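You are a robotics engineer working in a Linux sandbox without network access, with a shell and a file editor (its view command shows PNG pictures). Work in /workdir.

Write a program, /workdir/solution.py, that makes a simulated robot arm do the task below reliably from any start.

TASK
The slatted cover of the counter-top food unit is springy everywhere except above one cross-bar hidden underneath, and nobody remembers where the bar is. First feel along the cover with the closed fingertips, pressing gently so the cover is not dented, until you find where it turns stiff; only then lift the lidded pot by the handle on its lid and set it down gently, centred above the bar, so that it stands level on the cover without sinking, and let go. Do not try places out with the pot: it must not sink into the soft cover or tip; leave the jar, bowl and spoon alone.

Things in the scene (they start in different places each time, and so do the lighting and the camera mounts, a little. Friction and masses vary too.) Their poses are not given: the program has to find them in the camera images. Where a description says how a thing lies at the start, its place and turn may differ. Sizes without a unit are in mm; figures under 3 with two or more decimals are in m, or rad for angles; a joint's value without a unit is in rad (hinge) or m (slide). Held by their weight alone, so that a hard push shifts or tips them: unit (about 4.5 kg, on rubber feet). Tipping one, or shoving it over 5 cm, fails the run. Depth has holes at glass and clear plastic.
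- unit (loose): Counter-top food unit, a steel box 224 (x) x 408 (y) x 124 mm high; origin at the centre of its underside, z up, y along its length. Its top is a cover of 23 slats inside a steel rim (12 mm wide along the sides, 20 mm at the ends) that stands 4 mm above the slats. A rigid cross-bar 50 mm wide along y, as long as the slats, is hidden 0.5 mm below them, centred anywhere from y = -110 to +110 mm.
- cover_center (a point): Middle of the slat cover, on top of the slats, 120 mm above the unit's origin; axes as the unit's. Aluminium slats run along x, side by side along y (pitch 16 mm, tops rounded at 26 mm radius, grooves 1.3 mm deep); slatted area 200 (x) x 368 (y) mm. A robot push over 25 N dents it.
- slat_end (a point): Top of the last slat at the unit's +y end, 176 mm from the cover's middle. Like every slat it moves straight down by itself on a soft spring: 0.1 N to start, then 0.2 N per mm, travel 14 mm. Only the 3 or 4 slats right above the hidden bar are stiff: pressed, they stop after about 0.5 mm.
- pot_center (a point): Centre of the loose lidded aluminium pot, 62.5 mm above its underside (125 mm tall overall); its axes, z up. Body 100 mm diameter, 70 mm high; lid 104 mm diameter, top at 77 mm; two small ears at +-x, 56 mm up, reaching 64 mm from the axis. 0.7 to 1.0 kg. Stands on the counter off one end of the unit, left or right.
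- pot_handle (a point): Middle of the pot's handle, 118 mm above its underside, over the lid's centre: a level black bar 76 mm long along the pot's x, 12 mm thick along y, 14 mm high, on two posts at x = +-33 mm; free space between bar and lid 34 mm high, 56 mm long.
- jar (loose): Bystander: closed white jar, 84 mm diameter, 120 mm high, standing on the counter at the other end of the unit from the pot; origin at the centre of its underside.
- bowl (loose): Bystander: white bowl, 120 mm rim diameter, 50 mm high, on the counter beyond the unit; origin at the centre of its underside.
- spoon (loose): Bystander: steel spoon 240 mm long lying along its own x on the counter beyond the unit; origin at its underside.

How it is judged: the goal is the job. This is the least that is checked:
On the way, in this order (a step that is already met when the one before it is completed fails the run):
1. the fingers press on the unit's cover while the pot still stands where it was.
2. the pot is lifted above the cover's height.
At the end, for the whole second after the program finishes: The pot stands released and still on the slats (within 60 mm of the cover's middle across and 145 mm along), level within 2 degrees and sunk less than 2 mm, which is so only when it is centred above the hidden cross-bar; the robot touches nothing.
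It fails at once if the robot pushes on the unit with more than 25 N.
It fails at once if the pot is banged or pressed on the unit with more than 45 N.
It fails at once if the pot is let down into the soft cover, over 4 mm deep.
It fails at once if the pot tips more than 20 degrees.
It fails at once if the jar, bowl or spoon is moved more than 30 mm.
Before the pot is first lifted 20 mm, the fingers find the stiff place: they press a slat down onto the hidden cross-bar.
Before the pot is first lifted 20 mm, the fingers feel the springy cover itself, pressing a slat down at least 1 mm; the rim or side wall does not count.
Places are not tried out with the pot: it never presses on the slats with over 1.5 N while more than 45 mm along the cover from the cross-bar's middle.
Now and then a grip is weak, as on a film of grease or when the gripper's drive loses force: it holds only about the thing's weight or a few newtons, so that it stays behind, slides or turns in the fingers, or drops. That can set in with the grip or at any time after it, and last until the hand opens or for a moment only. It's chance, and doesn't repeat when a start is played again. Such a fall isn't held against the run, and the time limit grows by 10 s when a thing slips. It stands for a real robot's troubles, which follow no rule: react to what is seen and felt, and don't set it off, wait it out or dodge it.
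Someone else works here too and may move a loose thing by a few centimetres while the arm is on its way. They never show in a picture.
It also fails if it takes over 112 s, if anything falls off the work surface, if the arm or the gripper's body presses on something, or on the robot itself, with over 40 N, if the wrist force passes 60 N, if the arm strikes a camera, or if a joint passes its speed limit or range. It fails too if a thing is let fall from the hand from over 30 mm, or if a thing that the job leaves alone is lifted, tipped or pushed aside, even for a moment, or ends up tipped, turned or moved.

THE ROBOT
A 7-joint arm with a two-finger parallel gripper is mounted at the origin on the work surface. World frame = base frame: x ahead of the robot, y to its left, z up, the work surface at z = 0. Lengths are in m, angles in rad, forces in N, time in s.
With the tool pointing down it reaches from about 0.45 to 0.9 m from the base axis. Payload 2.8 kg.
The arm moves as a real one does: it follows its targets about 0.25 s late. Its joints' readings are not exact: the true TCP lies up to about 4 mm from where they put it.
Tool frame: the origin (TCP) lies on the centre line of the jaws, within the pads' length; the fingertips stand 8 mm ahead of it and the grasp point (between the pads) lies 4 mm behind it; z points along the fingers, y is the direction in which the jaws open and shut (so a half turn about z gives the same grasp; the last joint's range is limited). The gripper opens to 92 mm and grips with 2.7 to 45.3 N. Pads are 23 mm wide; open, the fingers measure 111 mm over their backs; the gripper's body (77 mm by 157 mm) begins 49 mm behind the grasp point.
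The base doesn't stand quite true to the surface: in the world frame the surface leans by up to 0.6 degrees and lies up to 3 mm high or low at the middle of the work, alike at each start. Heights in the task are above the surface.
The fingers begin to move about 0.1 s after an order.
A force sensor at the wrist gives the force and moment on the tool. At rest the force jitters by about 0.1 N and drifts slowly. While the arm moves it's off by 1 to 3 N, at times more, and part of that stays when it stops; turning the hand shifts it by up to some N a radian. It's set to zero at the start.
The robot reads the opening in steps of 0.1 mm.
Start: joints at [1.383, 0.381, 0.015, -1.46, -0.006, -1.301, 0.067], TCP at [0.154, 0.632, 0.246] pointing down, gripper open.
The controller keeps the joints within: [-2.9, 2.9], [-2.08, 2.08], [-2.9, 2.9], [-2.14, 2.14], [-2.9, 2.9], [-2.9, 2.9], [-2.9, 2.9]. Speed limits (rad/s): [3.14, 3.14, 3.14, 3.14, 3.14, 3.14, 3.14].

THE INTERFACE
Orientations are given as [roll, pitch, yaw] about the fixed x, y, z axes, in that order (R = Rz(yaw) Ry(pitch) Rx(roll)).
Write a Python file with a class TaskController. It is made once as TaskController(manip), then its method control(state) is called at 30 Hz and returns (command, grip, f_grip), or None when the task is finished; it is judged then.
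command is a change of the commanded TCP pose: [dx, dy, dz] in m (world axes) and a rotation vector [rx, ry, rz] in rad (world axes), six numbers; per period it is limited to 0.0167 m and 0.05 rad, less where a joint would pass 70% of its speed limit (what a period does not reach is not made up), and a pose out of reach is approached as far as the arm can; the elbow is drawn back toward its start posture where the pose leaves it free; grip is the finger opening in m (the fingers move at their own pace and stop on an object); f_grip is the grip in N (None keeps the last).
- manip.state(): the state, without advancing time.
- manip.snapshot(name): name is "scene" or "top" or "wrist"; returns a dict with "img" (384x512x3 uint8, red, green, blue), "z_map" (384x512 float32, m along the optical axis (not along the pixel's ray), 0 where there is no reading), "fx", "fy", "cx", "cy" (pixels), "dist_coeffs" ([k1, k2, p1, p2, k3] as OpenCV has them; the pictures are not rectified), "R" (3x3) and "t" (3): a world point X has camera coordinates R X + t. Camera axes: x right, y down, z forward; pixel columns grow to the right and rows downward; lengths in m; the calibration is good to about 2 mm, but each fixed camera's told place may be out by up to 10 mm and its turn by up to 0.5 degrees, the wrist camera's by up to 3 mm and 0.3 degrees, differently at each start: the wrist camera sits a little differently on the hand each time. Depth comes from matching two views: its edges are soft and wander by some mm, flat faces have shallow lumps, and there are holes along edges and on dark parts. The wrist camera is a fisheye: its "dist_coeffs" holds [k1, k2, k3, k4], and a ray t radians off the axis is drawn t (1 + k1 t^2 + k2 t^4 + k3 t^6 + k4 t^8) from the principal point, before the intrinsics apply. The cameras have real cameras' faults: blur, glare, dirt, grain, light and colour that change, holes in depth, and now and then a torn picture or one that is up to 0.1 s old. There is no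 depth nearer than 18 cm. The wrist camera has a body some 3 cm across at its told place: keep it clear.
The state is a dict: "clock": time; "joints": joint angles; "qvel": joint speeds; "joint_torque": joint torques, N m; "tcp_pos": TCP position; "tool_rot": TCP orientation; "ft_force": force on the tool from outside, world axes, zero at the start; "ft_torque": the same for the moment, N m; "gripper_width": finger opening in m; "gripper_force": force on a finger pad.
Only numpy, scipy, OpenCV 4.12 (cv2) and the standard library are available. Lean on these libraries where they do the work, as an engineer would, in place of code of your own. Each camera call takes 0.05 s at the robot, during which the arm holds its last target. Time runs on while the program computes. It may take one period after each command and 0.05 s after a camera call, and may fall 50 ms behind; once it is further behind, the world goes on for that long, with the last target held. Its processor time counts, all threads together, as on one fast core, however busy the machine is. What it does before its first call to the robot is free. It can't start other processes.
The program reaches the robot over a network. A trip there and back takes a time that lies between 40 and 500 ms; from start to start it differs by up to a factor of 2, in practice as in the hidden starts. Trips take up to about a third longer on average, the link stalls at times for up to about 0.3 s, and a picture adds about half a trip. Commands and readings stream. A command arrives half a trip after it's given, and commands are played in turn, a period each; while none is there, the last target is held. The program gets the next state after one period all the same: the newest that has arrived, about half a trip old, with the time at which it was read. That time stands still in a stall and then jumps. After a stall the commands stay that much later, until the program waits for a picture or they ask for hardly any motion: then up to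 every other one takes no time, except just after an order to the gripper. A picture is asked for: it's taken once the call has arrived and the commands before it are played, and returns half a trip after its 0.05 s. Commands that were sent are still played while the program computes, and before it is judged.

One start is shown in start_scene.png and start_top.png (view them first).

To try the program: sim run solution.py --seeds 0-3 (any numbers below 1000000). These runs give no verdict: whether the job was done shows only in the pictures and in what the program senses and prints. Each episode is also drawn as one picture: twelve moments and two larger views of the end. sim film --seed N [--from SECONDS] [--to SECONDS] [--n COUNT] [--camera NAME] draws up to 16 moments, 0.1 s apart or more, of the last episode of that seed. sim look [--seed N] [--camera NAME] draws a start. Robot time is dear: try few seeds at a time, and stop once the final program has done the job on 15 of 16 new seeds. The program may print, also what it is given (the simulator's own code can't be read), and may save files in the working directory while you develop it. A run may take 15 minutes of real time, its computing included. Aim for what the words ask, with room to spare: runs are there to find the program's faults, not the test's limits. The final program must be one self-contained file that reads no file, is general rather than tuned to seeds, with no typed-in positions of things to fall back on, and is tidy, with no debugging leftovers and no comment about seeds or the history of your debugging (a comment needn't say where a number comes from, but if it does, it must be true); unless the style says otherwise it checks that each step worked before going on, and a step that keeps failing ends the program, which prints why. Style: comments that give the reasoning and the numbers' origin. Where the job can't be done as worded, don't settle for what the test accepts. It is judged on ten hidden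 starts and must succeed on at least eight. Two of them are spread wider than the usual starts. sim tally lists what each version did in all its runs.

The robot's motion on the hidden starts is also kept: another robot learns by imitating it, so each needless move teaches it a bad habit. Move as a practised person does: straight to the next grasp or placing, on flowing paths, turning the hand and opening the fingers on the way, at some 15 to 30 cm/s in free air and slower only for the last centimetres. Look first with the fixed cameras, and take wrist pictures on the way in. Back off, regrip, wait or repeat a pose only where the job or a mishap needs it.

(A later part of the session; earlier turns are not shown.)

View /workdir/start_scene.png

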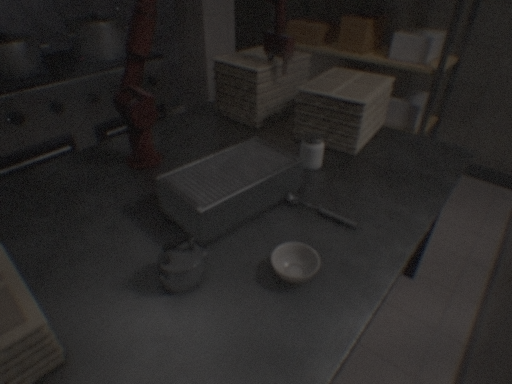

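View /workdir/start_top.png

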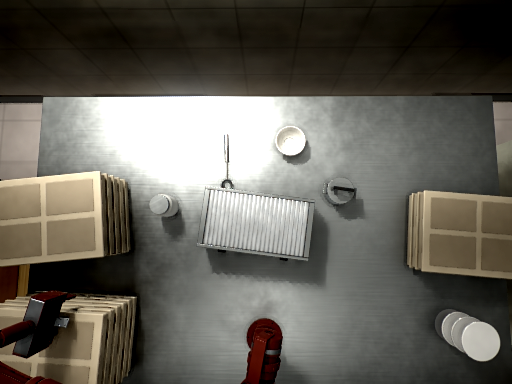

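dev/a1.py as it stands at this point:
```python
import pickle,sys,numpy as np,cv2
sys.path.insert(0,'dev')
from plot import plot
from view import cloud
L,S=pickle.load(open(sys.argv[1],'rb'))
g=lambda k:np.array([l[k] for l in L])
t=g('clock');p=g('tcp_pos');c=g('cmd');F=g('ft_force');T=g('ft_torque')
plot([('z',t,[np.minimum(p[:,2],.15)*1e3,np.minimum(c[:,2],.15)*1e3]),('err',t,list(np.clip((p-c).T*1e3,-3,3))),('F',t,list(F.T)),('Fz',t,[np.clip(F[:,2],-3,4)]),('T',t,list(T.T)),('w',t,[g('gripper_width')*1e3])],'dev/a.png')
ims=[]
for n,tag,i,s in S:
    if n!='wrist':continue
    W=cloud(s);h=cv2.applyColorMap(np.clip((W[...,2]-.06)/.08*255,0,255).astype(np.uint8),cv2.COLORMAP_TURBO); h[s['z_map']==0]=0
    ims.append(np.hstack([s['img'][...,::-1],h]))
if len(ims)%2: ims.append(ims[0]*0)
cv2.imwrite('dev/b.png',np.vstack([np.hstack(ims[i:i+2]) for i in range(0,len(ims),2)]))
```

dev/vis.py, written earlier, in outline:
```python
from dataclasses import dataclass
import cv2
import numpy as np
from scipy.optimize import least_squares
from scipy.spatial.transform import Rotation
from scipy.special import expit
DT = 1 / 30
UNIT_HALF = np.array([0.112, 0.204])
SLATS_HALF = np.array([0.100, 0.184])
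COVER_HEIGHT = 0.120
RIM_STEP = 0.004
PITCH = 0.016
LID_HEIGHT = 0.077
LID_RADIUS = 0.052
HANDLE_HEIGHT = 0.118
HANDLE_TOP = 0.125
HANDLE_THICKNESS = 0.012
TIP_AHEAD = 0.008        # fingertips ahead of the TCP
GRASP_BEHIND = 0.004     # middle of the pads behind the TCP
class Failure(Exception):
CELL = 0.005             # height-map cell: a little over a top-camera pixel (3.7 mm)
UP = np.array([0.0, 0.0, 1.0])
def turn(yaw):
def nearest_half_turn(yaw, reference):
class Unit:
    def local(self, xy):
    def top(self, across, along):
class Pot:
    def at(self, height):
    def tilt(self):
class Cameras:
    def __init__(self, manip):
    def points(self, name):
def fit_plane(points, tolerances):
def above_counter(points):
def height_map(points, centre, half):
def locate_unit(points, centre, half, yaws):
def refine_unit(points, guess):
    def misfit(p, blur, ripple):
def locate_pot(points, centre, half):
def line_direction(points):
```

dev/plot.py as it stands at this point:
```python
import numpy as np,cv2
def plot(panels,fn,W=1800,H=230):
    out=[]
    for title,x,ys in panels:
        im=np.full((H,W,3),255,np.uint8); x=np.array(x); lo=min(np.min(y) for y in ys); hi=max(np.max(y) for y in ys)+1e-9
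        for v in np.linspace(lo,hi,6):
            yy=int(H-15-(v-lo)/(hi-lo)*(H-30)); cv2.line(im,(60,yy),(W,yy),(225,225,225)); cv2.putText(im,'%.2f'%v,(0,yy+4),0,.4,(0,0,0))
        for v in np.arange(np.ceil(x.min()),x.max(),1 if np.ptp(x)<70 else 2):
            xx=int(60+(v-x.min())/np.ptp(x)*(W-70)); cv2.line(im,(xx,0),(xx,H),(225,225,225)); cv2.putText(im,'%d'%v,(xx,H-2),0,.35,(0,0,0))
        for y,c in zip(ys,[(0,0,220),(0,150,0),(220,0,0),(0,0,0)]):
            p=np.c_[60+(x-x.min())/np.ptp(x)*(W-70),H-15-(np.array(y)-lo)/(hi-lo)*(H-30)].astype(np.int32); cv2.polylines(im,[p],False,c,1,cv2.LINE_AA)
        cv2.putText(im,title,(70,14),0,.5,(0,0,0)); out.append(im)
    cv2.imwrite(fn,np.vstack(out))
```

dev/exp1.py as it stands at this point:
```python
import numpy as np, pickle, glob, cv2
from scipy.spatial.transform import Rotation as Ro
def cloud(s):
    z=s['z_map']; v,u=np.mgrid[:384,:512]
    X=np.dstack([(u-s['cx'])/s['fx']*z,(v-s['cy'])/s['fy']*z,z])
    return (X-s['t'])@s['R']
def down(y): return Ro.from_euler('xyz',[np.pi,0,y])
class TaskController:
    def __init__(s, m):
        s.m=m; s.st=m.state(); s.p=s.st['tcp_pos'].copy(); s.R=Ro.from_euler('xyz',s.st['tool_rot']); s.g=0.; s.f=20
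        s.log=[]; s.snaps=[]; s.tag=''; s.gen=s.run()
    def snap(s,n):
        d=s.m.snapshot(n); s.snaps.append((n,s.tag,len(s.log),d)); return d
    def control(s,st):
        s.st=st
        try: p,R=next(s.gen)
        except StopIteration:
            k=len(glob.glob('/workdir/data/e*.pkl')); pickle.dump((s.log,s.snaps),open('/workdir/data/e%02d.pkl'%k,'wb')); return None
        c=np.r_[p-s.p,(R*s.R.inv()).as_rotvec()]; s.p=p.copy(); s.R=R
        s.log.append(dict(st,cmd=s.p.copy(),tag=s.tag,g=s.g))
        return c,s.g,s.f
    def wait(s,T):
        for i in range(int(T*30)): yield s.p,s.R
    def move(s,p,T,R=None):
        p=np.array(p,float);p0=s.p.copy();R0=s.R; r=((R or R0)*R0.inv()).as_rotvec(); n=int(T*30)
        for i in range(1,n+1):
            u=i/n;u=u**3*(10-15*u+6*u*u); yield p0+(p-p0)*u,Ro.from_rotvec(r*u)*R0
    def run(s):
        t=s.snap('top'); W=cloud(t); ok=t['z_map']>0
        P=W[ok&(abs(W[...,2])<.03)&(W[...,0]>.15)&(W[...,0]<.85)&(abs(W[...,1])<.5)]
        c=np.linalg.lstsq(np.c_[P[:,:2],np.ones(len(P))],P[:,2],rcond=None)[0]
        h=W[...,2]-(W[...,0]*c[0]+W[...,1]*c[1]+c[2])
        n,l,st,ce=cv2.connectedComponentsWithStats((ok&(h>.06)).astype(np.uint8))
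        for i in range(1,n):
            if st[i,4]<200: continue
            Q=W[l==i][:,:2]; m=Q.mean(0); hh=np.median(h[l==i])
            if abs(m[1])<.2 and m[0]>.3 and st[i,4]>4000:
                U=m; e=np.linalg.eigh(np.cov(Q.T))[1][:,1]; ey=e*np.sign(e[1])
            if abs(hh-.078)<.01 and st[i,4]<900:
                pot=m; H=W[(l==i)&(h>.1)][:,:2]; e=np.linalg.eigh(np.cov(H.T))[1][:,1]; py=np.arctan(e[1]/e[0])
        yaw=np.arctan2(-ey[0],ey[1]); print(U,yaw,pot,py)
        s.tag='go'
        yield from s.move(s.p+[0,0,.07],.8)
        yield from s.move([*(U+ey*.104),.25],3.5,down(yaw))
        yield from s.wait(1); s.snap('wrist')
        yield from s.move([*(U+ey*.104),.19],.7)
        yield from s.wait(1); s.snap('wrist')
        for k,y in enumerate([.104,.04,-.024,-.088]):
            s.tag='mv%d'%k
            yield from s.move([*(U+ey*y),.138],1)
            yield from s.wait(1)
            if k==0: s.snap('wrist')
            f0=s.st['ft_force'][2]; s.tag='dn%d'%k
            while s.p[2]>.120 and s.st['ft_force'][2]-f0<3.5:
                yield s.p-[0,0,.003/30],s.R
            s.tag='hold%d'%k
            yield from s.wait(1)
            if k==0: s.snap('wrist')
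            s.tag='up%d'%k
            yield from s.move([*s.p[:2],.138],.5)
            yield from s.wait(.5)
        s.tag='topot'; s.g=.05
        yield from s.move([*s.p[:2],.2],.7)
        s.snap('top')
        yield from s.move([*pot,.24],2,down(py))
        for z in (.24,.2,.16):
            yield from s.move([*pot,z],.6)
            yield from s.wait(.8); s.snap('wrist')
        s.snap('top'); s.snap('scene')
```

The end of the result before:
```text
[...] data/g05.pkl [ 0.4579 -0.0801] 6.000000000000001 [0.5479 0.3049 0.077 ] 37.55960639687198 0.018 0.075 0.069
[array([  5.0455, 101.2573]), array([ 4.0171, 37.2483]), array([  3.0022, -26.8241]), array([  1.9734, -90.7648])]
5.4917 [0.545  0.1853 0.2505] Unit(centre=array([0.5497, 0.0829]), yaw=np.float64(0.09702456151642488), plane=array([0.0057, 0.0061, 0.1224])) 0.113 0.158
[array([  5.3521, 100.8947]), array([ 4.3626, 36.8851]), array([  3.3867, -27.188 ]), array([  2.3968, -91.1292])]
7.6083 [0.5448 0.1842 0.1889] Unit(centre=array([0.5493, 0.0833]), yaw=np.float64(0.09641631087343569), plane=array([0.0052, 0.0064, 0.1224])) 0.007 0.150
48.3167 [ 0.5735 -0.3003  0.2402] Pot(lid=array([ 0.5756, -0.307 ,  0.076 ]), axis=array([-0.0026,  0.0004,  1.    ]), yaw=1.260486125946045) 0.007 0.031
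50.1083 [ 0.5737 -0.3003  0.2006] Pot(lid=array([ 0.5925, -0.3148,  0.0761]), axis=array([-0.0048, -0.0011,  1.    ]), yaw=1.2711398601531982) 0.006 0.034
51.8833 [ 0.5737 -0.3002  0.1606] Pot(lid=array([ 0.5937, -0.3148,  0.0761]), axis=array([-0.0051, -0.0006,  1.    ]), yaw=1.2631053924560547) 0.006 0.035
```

```bash
cd /workdir; cat > dev/exp2_tail.py <<'E'
import pickle,glob
def orient(pose): return Rotation.from_rotvec([pose[3],pose[4],0])*Rotation.from_euler('xyz',[np.pi,0,pose[5]])
class TaskController:
    def __init__(s, m):
        s.m=m; s.st=m.state(); s.pose=np.r_[s.st['tcp_pos'],0,0,s.st['tool_rot'][2]]; s.g=0.; s.f=20
        s.log=[]; s.snaps=[]; s.tag=''; s.gen=s.run(); s.cam=Cameras(s)
    def snapshot(s,n):
        d=s.m.snapshot(n); s.snaps.append((n,s.tag,len(s.log),d)); return d
    def control(s,st):
        s.st=st
        try: p=next(s.gen)
        except Exception as e:
            import traceback; traceback.print_exc(); print(repr(e))
            k=len(glob.glob('/workdir/data/e*.pkl')); pickle.dump((s.log,s.snaps),open('/workdir/data/e%02d.pkl'%k,'wb')); return None
        c=np.r_[p[:3]-s.pose[:3],(orient(p)*orient(s.pose).inv()).as_rotvec()]; s.pose=p.copy()
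        s.log.append(dict(st,cmd=s.pose[:3].copy(),tag=s.tag,g=s.g))
        return c,s.g,s.f
    def wait(s,T):
        for i in range(int(T*30)): yield s.pose
    def move(s,legs,blend=.35):
        steps=[];a=s.pose
        for xyz,yaw,v in legs:
            b=np.r_[xyz,0,0,a[5] if yaw is None else yaw]; n=max(1,int(np.ceil(max(np.linalg.norm((b-a)[:3])/v,abs(b[5]-a[5])/1.2)/DT))); steps+=[(b-a)/n]*n; a=b
        w=np.hanning(int(blend/DT)+2)[1:-1]; w/=w.sum()
        for d in np.array([np.convolve(c,w) for c in np.array(steps).T]).T: yield s.pose+d
    def run(s):
        P=above_counter(s.cam.points('top')); u=locate_unit(P,np.array([.55,0]),.55,np.radians(np.arange(-90,90,2))); pot=locate_pot(P,u.centre,.6)
        s.tag='go'; xy=u.centre+turn(u.yaw)@[0,.088]
        yield from s.move([(s.pose[:3]+[0,0,.06],None,.2),(np.r_[xy,.27],u.yaw,.28),(np.r_[xy,.19],None,.2)],.5)
        yield from s.wait(.3); u=refine_unit(s.cam.points('wrist'),u); print(u)
        ys=list(range(-108,-70,4))+list(range(-32,10,4))
        for k,y in enumerate(ys):
            top=u.top(0,y*1e-3)+UP*TIP_AHEAD; s.tag='mv%d'%k
            yield from s.move([(np.r_[s.pose[:2],top[2]+.012],None,.1)]*(k>0)+[(top+UP*.012,None,.2),(top+UP*.002,None,.04)],.25)
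            yield from s.wait(.45); f0=s.st['ft_force'][2]; s.tag='dn%d'%k
            while s.pose[2]>top[2]-.008 and s.st['ft_force'][2]-f0<4.5:
                p=s.pose.copy(); p[2]=max(p[2]-.008*DT,s.st['tcp_pos'][2]-.0035); yield p
        s.tag='topot'; s.g=.06; yaw=nearest_half_turn(pot.yaw,u.yaw)
        yield from s.move([(np.r_[s.pose[:2],.19],None,.2),(np.r_[pot.lid[:2],.19],yaw,.28),(np.r_[pot.lid[:2],.165],None,.15)],.4)
        yield from s.wait(.3); pot=refine_pot(s.cam.points('wrist'),pot.lid[:2]); print(pot)
        yaw=nearest_half_turn(pot.yaw,yaw); g=pot.at(HANDLE_HEIGHT-GRASP_BEHIND-.002); s.tag='grasp'
        yield from s.move([(g+UP*.025,yaw,.15),(g,None,.08)]); yield from s.wait(.3); s.snapshot('wrist')
        s.g=0;s.f=45; yield from s.wait(1); s.tag='lift'
        t=u.top(0,-.056)+UP*(HANDLE_HEIGHT-GRASP_BEHIND-.002)
        yield from s.move([(np.r_[g[:2],t[2]+.03],None,.2),(t+UP*.03,u.yaw,.25)],.4); yield from s.wait(.3); s.snapshot('wrist'); s.tag='place'
        yield from s.move([(t+UP*.005,None,.06)]); yield from s.wait(.3)
        while s.pose[2]>t[2]-.004 and s.st['ft_force'][2]-f0<0:
            p=s.pose.copy(); p[2]=max(p[2]-.008*DT,s.st['tcp_pos'][2]-.0035); yield p
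        yield from s.wait(.5); s.g=.05; s.tag='rel'; yield from s.wait(.8)
        yield from s.move([(s.pose[:3]+UP*.06,None,.15)]); yield from s.wait(.3); print(t,refine_pot(s.cam.points('wrist'),t[:2]))
E
cat dev/vis.py dev/exp2_tail.py > dev/exp2.py; sim run dev/exp2.py --seeds 2; python3 dev/a1.py data/e01.pkl
```

View /workdir/dev/a.png

View /workdir/dev/b.png

```text
seed 2: ran (75.18 s, 0.29 s of it while the program computed)
  peaks (forces smoothed over 0.04 s; joint_speed as a share of its limit): {'wrist_N': 32.03, 'joint_speed': 0.42}; upsets: ['pot was moved 19 mm at 61.6 s']
  printed:
    Traceback (most recent call last):
      File "/workdir/dev/exp2.py", line 252, in control
        try: p=next(s.gen)
               ~~~~^^^^^^^
    StopIteration
    Unit(centre=array([0.54919399, 0.08328883]), yaw=np.float64(0.09545013454228014), plane=array([0.00498245, 0.00622738, 0.12237684]))
    Pot(lid=array([ 0.5920994 , -0.31468132,  0.07599513]), axis=array([-0.00426739, -0.00167093,  0.9999895 ]), yaw=1.2599678039550781)
    [0.55453109 0.02754374 0.23402811] Pot(lid=array([0.55700772, 0.02531205, 0.19838679]), axis=array([-0.00240778, -0.00699934,  0.99997261]), yaw=0.09669560939073563)
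    StopIteration()
seed 2 drawn, picture: /workdir/pics/film_8_2.png
1 run
```

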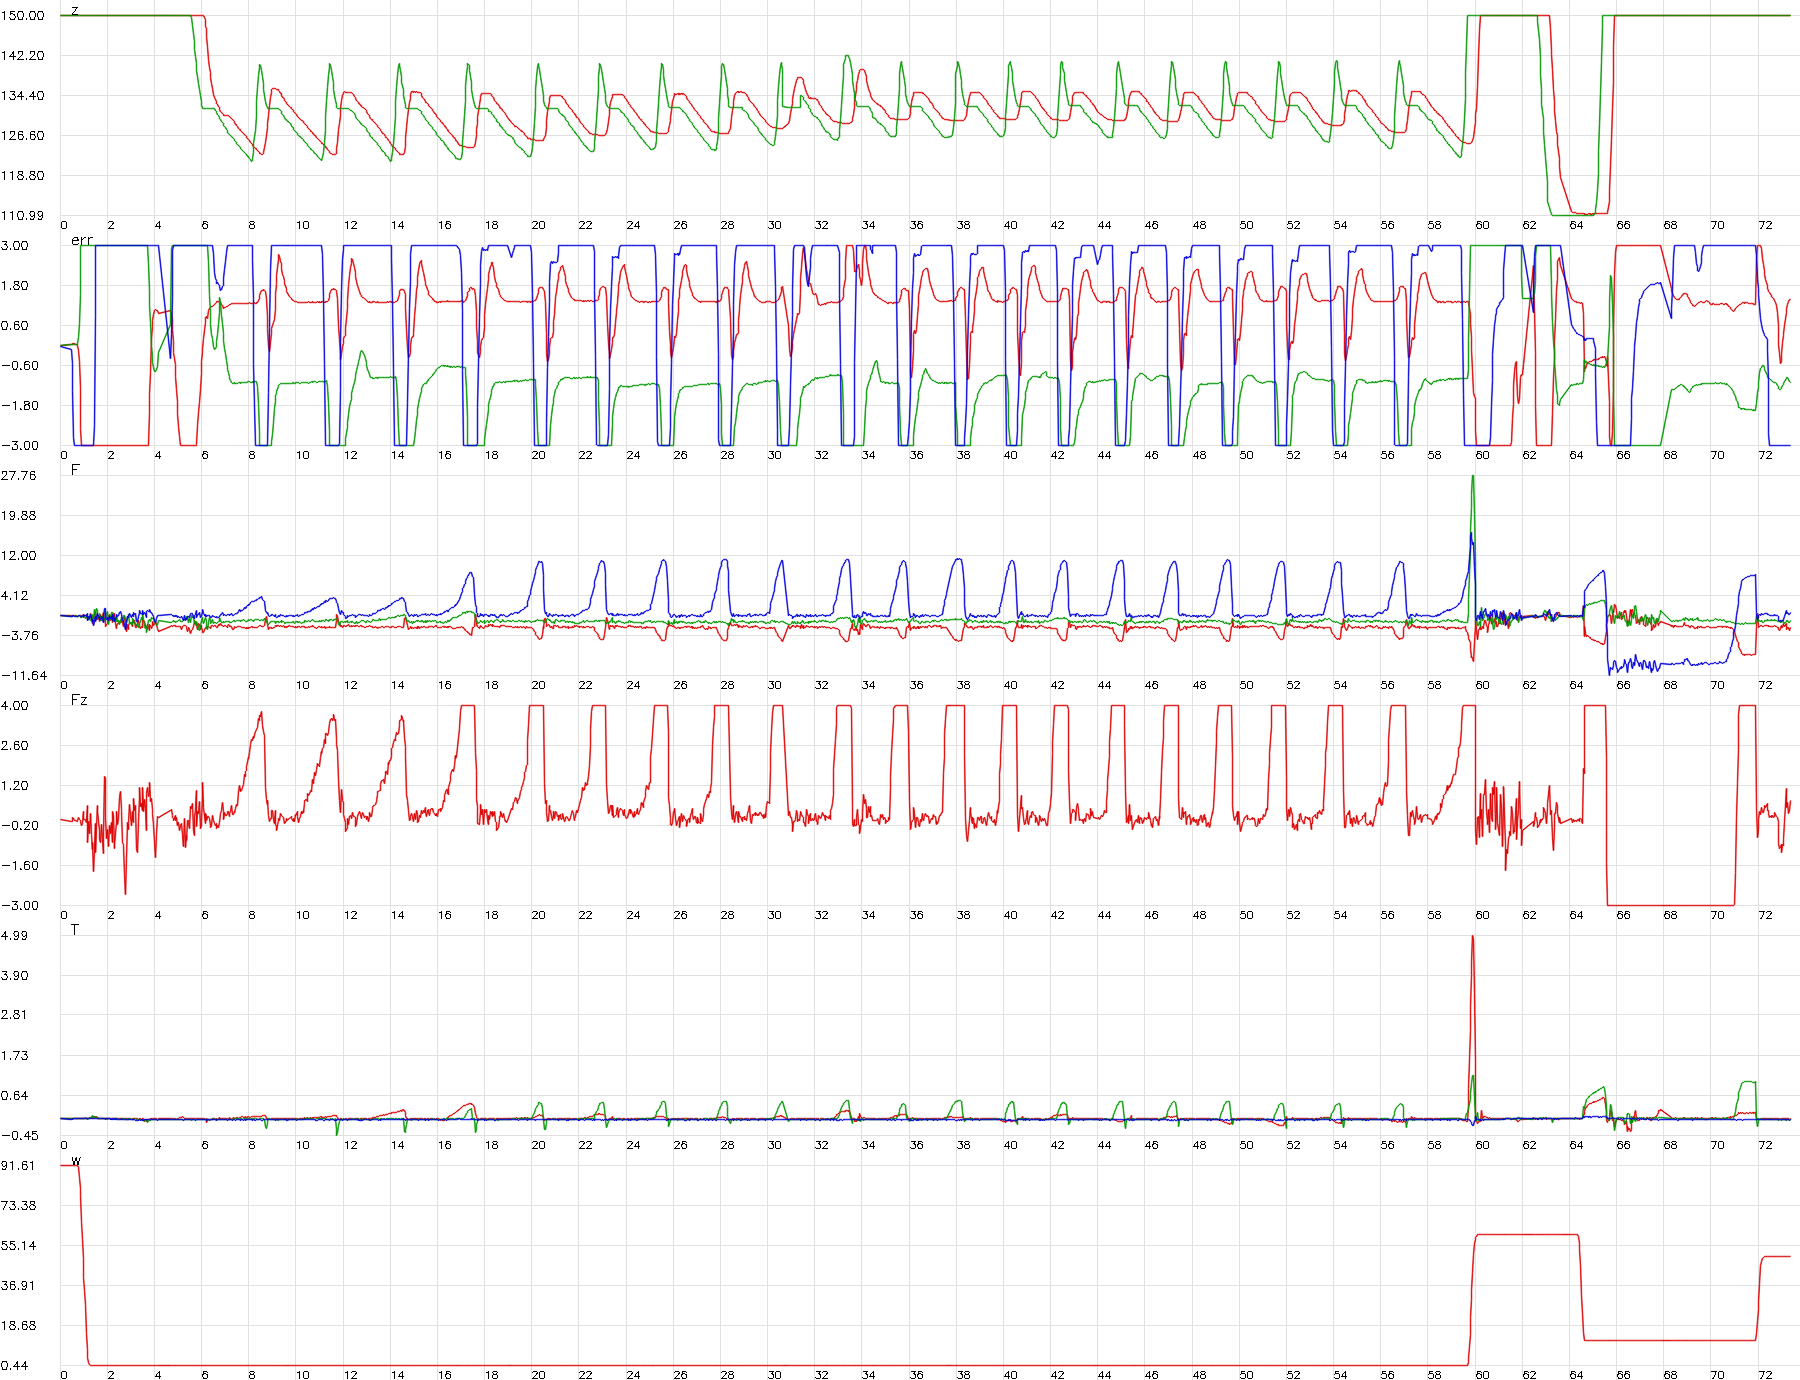

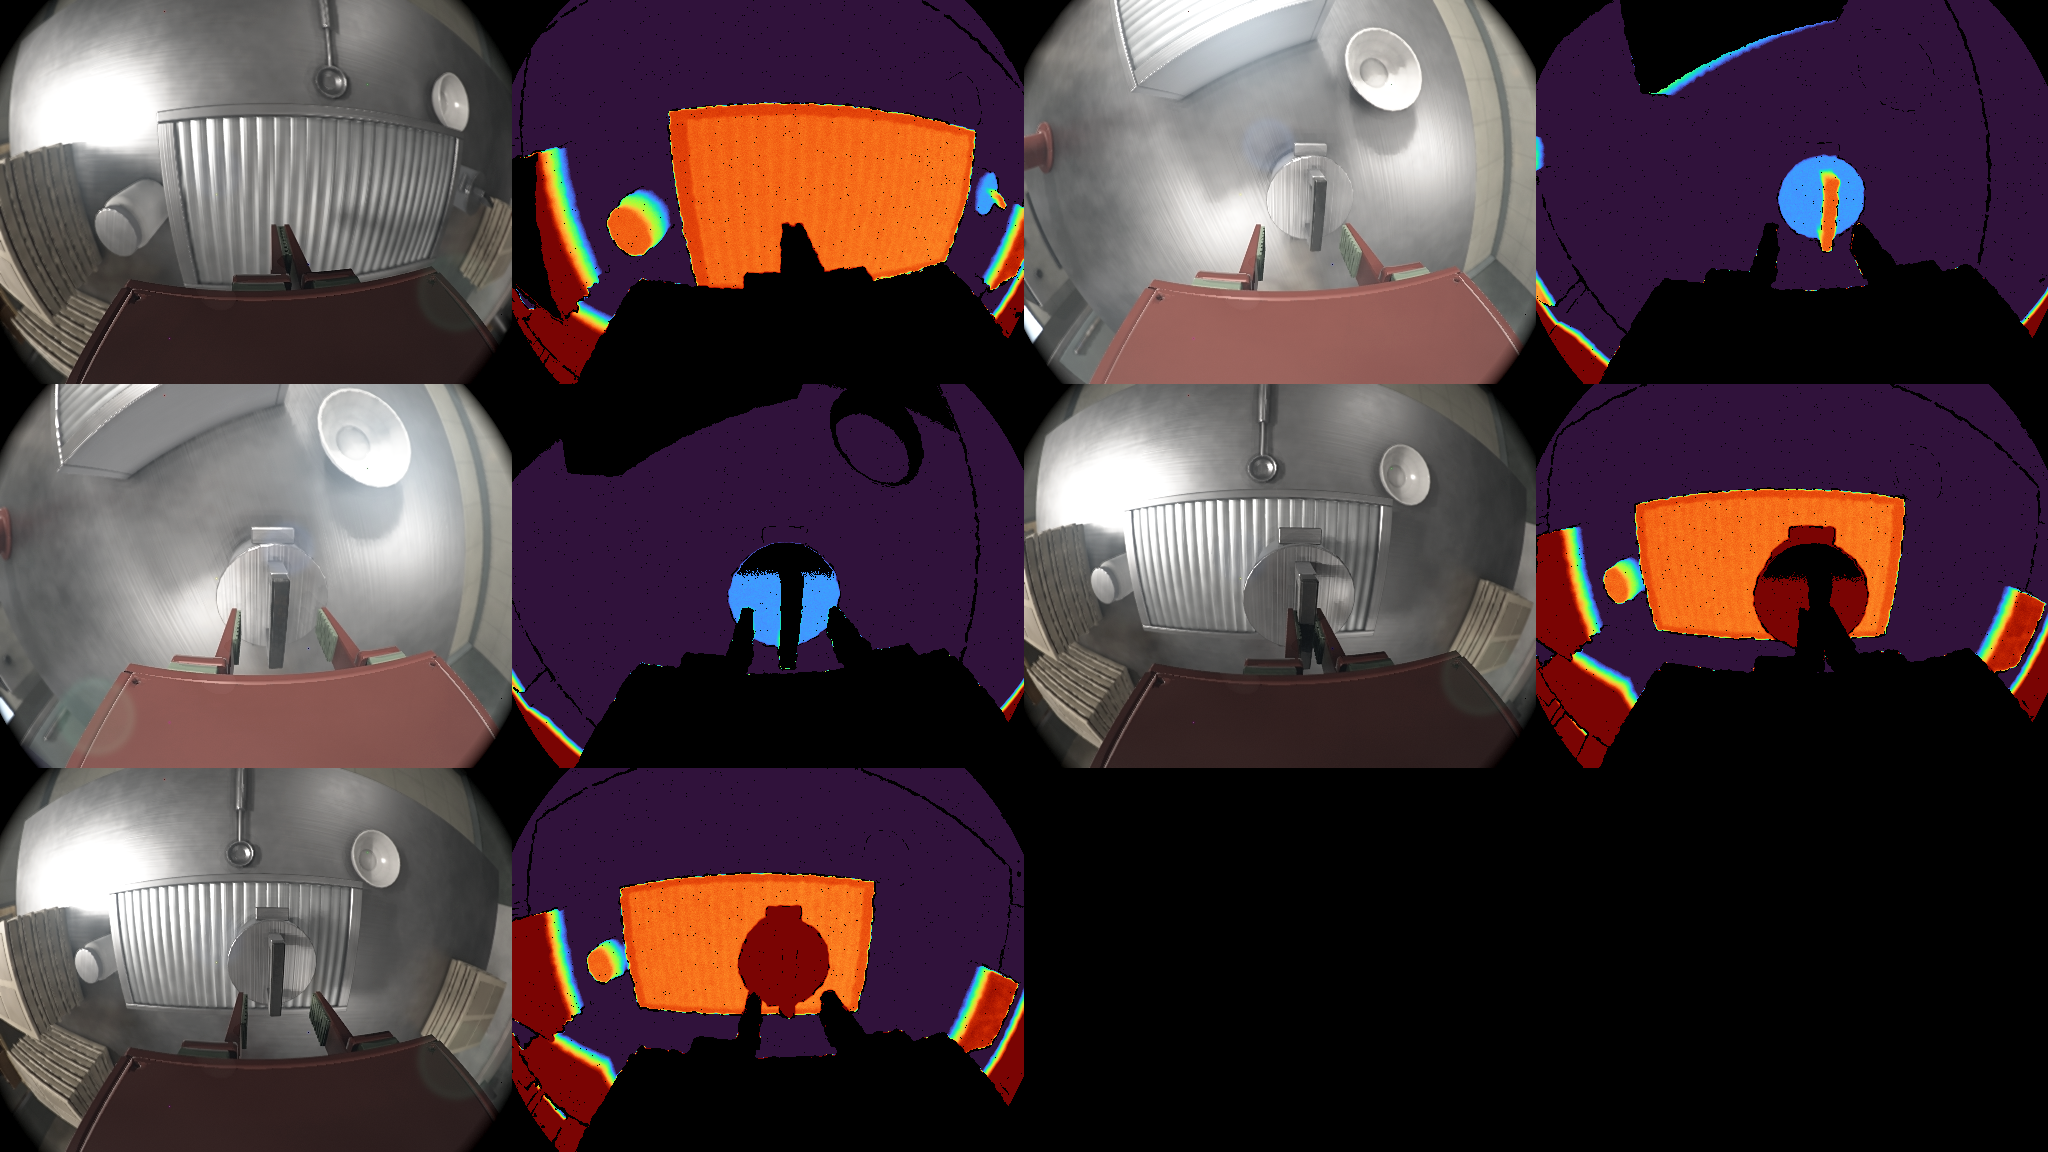

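```bash
cd /workdir; cat > dev/a3.py <<'E'
import pickle,sys,numpy as np,cv2
sys.path.insert(0,'dev')
from vis import *
from plot import plot
np.set_printoptions(precision=3,suppress=True,linewidth=200)
L,S=pickle.load(open('data/e01.pkl','rb'))
g=lambda k:np.array([l[k] for l in L])
t=g('clock');p=g('tcp_pos');c=g('cmd');F=g('ft_force');T=g('ft_torque');tag=g('tag')
u=Unit(np.array([0.54919399, 0.08328883]),0.09545013454228014,np.array([0.00498245, 0.00622738, 0.12237684]))
for k in range(21):
    i=np.where(tag=='dn%d'%k)[0]; i=np.arange(i[0],i[-1]+14); j=i[np.argmin(p[i,2])]
    l=u.local(p[j,:2]); top=u.top(*l)[2]+.008
    a=i[np.argmax(F[i,2]>4)]
    print('y %.1f depth %.2f  depth@4N %.2f Fmax %.1f'%(l[1]*1e3,(top-p[j,2])*1e3,(top-p[a,2])*1e3,F[i,2].max()),F[j]-F[i[0]],T[j]-T[i[0]])
def sl(a,b):
    m=(t>a)&(t<b); return [('z',t[m],[p[m,2]*1e3,c[m,2]*1e3]),('F',t[m],list(F[m].T))],m
A,m=sl(30,38); A.append(('y',t[m],[p[m,1]*1e3,c[m,1]*1e3-1.1]))
B,m=sl(62,74); B[0]=('z-cmd',t[m],[np.clip((p[m,2]-c[m,2])*1e3,-8,8)]); B.append(('gf',t[m],[g('gripper_force')[m],g('gripper_width')[m]*1e3]))
plot(A+B,'dev/a.png')
m=(t>68)&(t<73)
for j in np.where(m)[0][::3]: print('%.2f %.2f %.2f'%(t[j],p[j,2]*1e3,c[j,2]*1e3),F[j],L[j]['gripper_width'],L[j]['gripper_force'])
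E
python3 dev/a3.py
```

View /workdir/dev/a.png

```text
y -109.2 depth 6.94  depth@4N -3.74 Fmax 3.8 [-0.187  0.74   3.992] [ 0.069  0.023 -0.013]
y -105.2 depth 6.82  depth@4N -5.33 Fmax 3.5 [-0.176  0.498  3.554] [ 0.063  0.013 -0.002]
y -101.1 depth 7.04  depth@4N -5.16 Fmax 3.5 [-0.027  1.382  3.355] [ 0.203 -0.002  0.015]
y -96.8 depth 5.61  depth@4N 5.31 Fmax 8.6 [-1.687  1.702  8.633] [0.412 0.283 0.029]
y -93.2 depth 4.30  depth@4N 3.93 Fmax 10.7 [-2.477  0.178 10.895] [ 0.104  0.46  -0.001]
y -89.1 depth 3.32  depth@4N 3.04 Fmax 10.9 [-2.403  0.136 10.767] [ 0.12   0.454 -0.01 ]
y -85.3 depth 2.94  depth@4N 2.73 Fmax 11.0 [-2.754  0.073 10.722] [0.065 0.477 0.003]
y -81.3 depth 2.98  depth@4N 2.72 Fmax 11.2 [-2.609 -0.261 10.97 ] [ 0.039  0.486 -0.011]
y -77.2 depth 2.04  depth@4N 1.79 Fmax 10.9 [-2.593 -0.137 10.766] [0.091 0.489 0.001]
y -73.1 depth 1.03  depth@4N 0.82 Fmax 11.1 [-2.466  1.037 10.69 ] [0.23  0.498 0.013]
y -33.3 depth 0.61  depth@4N 0.46 Fmax 10.8 [-2.491  0.289 10.585] [0.102 0.437 0.006]
y -29.3 depth 0.79  depth@4N 0.58 Fmax 11.3 [-2.666  0.498 11.256] [ 0.038  0.525 -0.01 ]
y -25.0 depth 0.59  depth@4N 0.43 Fmax 10.9 [-2.735  0.06  10.839] [-0.067  0.472 -0.024]
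y -21.1 depth 0.79  depth@4N 0.62 Fmax 10.9 [-2.605  0.82  10.906] [0.125 0.45  0.019]
y -17.1 depth 0.94  depth@4N 0.76 Fmax 10.9 [-2.74  -0.607 10.973] [-0.078  0.486 -0.003]
y -13.1 depth 1.07  depth@4N 0.85 Fmax 10.7 [-2.689  0.608 10.522] [ 0.055  0.498 -0.015]
y -9.3 depth 0.91  depth@4N 0.72 Fmax 11.1 [-2.906 -0.416 11.034] [-0.13   0.48  -0.017]
y -5.2 depth 1.16  depth@4N 0.93 Fmax 10.7 [-2.725 -0.421 10.627] [-0.178  0.428 -0.026]
y -1.2 depth 1.97  depth@4N 1.66 Fmax 10.7 [-2.504 -0.156 10.703] [-0.096  0.401 -0.004]
y 2.7 depth 3.37  depth@4N 3.03 Fmax 10.7 [-2.138 -0.145 10.656] [-0.077  0.427  0.001]
y 12.8 depth 5.55  depth@4N 5.29 Fmax 13.6 [-3.182 14.006 13.612] [ 2.4    0.538 -0.021]
68.32 264.67 263.87 [-1.816 -1.09  -9.531] 0.011692 44.99674379825592
68.42 264.56 261.96 [-2.199 -0.982 -9.559] 0.011692 44.996691942214966
68.50 264.50 257.27 [-1.898 -0.992 -9.404] 0.011692 44.99670445919037
68.60 264.46 251.53 [-2.032 -1.033 -9.452] 0.011692 44.99665081501007
68.70 264.39 245.79 [-2.038 -0.842 -9.318] 0.011692 44.99651491641998
68.82 263.63 241.10 [-1.861 -0.724 -9.475] 0.011692 44.99692440032959
68.89 262.33 239.19 [-1.755 -0.84  -8.626] 0.011692 44.996548891067505
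69.02 257.12 239.03 [-1.815 -0.552 -8.753] 0.011692 44.99699056148529
69.12 251.50 239.03 [-2.209 -0.52  -9.625] 0.011692 44.99666690826416
69.21 246.68 239.03 [-2.152 -0.601 -9.479] 0.011692 44.99683141708374
69.31 242.97 239.47 [-2.48  -0.721 -9.515] 0.011692 44.9971067905426
69.41 241.01 238.67 [-2.382 -0.724 -9.833] 0.011692 44.996615052223206
69.51 240.13 237.87 [-2.359 -0.824 -9.5  ] 0.011692 44.99692618846893
69.60 239.73 237.07 [-2.306 -0.813 -9.209] 0.011692 44.996477365493774
69.67 239.61 236.27 [-2.256 -0.971 -9.308] 0.011692 44.996927976608276
69.82 239.37 235.87 [-2.108 -0.985 -9.12 ] 0.011692 44.99672591686249
69.88 239.01 235.51 [-2.039 -0.849 -9.573] 0.011692 44.99695658683777
70.02 238.14 234.75 [-2.355 -0.881 -9.318] 0.011692 44.99658823013306
70.11 237.52 234.02 [-2.232 -0.812 -9.428] 0.011692 44.99687969684601
70.22 236.82 233.32 [-2.219 -0.685 -9.44 ] 0.011692 44.9970942735672
70.30 236.37 232.87 [-2.163 -0.831 -9.33 ] 0.011692 44.99675631523132
70.41 235.83 232.33 [-2.099 -0.802 -9.115] 0.011692 44.996795654296875
70.51 235.19 231.69 [-2.254 -0.887 -9.323] 0.011692 44.99682605266571
70.62 234.50 231.00 [-2.033 -1.147 -9.065] 0.011692 44.9968957901001
70.71 234.10 230.60 [-2.141 -1.09  -8.305] 0.011692 44.99680280685425
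70.81 233.93 230.43 [-2.459 -1.123 -6.92 ] 0.011692 44.99684929847717
70.92 233.83 230.33 [-2.472 -1.326 -4.965] 0.011692 44.99674201011658
70.99 233.78 230.28 [-3.013 -1.472 -2.986] 0.011692 44.99689221382141
71.12 233.65 230.24 [-5.022 -1.561  1.245] 0.011692 44.99713361263275
71.22 233.59 230.24 [-6.396 -1.524  4.835] 0.011692 44.99663472175598
71.31 233.54 230.24 [-7.405 -1.545  6.859] 0.011692 44.99667048454285
71.41 233.54 230.24 [-7.685 -1.534  7.301] 0.011692 44.99661326408386
71.51 233.55 230.24 [-7.606 -1.564  7.614] 0.011692 44.996986985206604
71.59 233.53 230.24 [-7.616 -1.481  7.711] 0.011692 44.99662220478058
71.72 233.51 230.24 [-7.704 -1.477  7.983] 0.011692 44.996774196624756
71.82 233.51 230.24 [-7.593 -1.525  8.05 ] 0.011692 44.99645948410034
71.91 233.52 230.24 [-7.671 -1.532  8.084] 0.011692 44.996806383132935
72.01 231.94 230.24 [-1.824 -0.875 -0.346] 0.025751999999999997 0.0
72.11 231.03 230.24 [-1.939 -1.188  0.178] 0.045584 0.0
72.22 230.61 230.24 [-2.034 -1.234  0.236] 0.04958 0.0
72.28 230.53 230.24 [-1.933 -0.998  0.49 ] 0.049876 0.0
72.42 230.48 230.65 [-1.985 -0.745  0.306] 0.050024 0.0
72.49 230.46 235.62 [-2.013 -0.858  0.06 ] 0.050024 0.0
72.61 230.49 247.81 [-2.063 -0.837  0.125] 0.050024 0.0
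72.71 230.48 262.74 [-1.984 -0.886  0.228] 0.050024 0.0
72.81 230.50 277.33 [-2.232 -1.069  0.071] 0.050024 0.0
72.90 230.64 287.36 [-2.853 -0.968 -1.01 ] 0.050024 0.0
```

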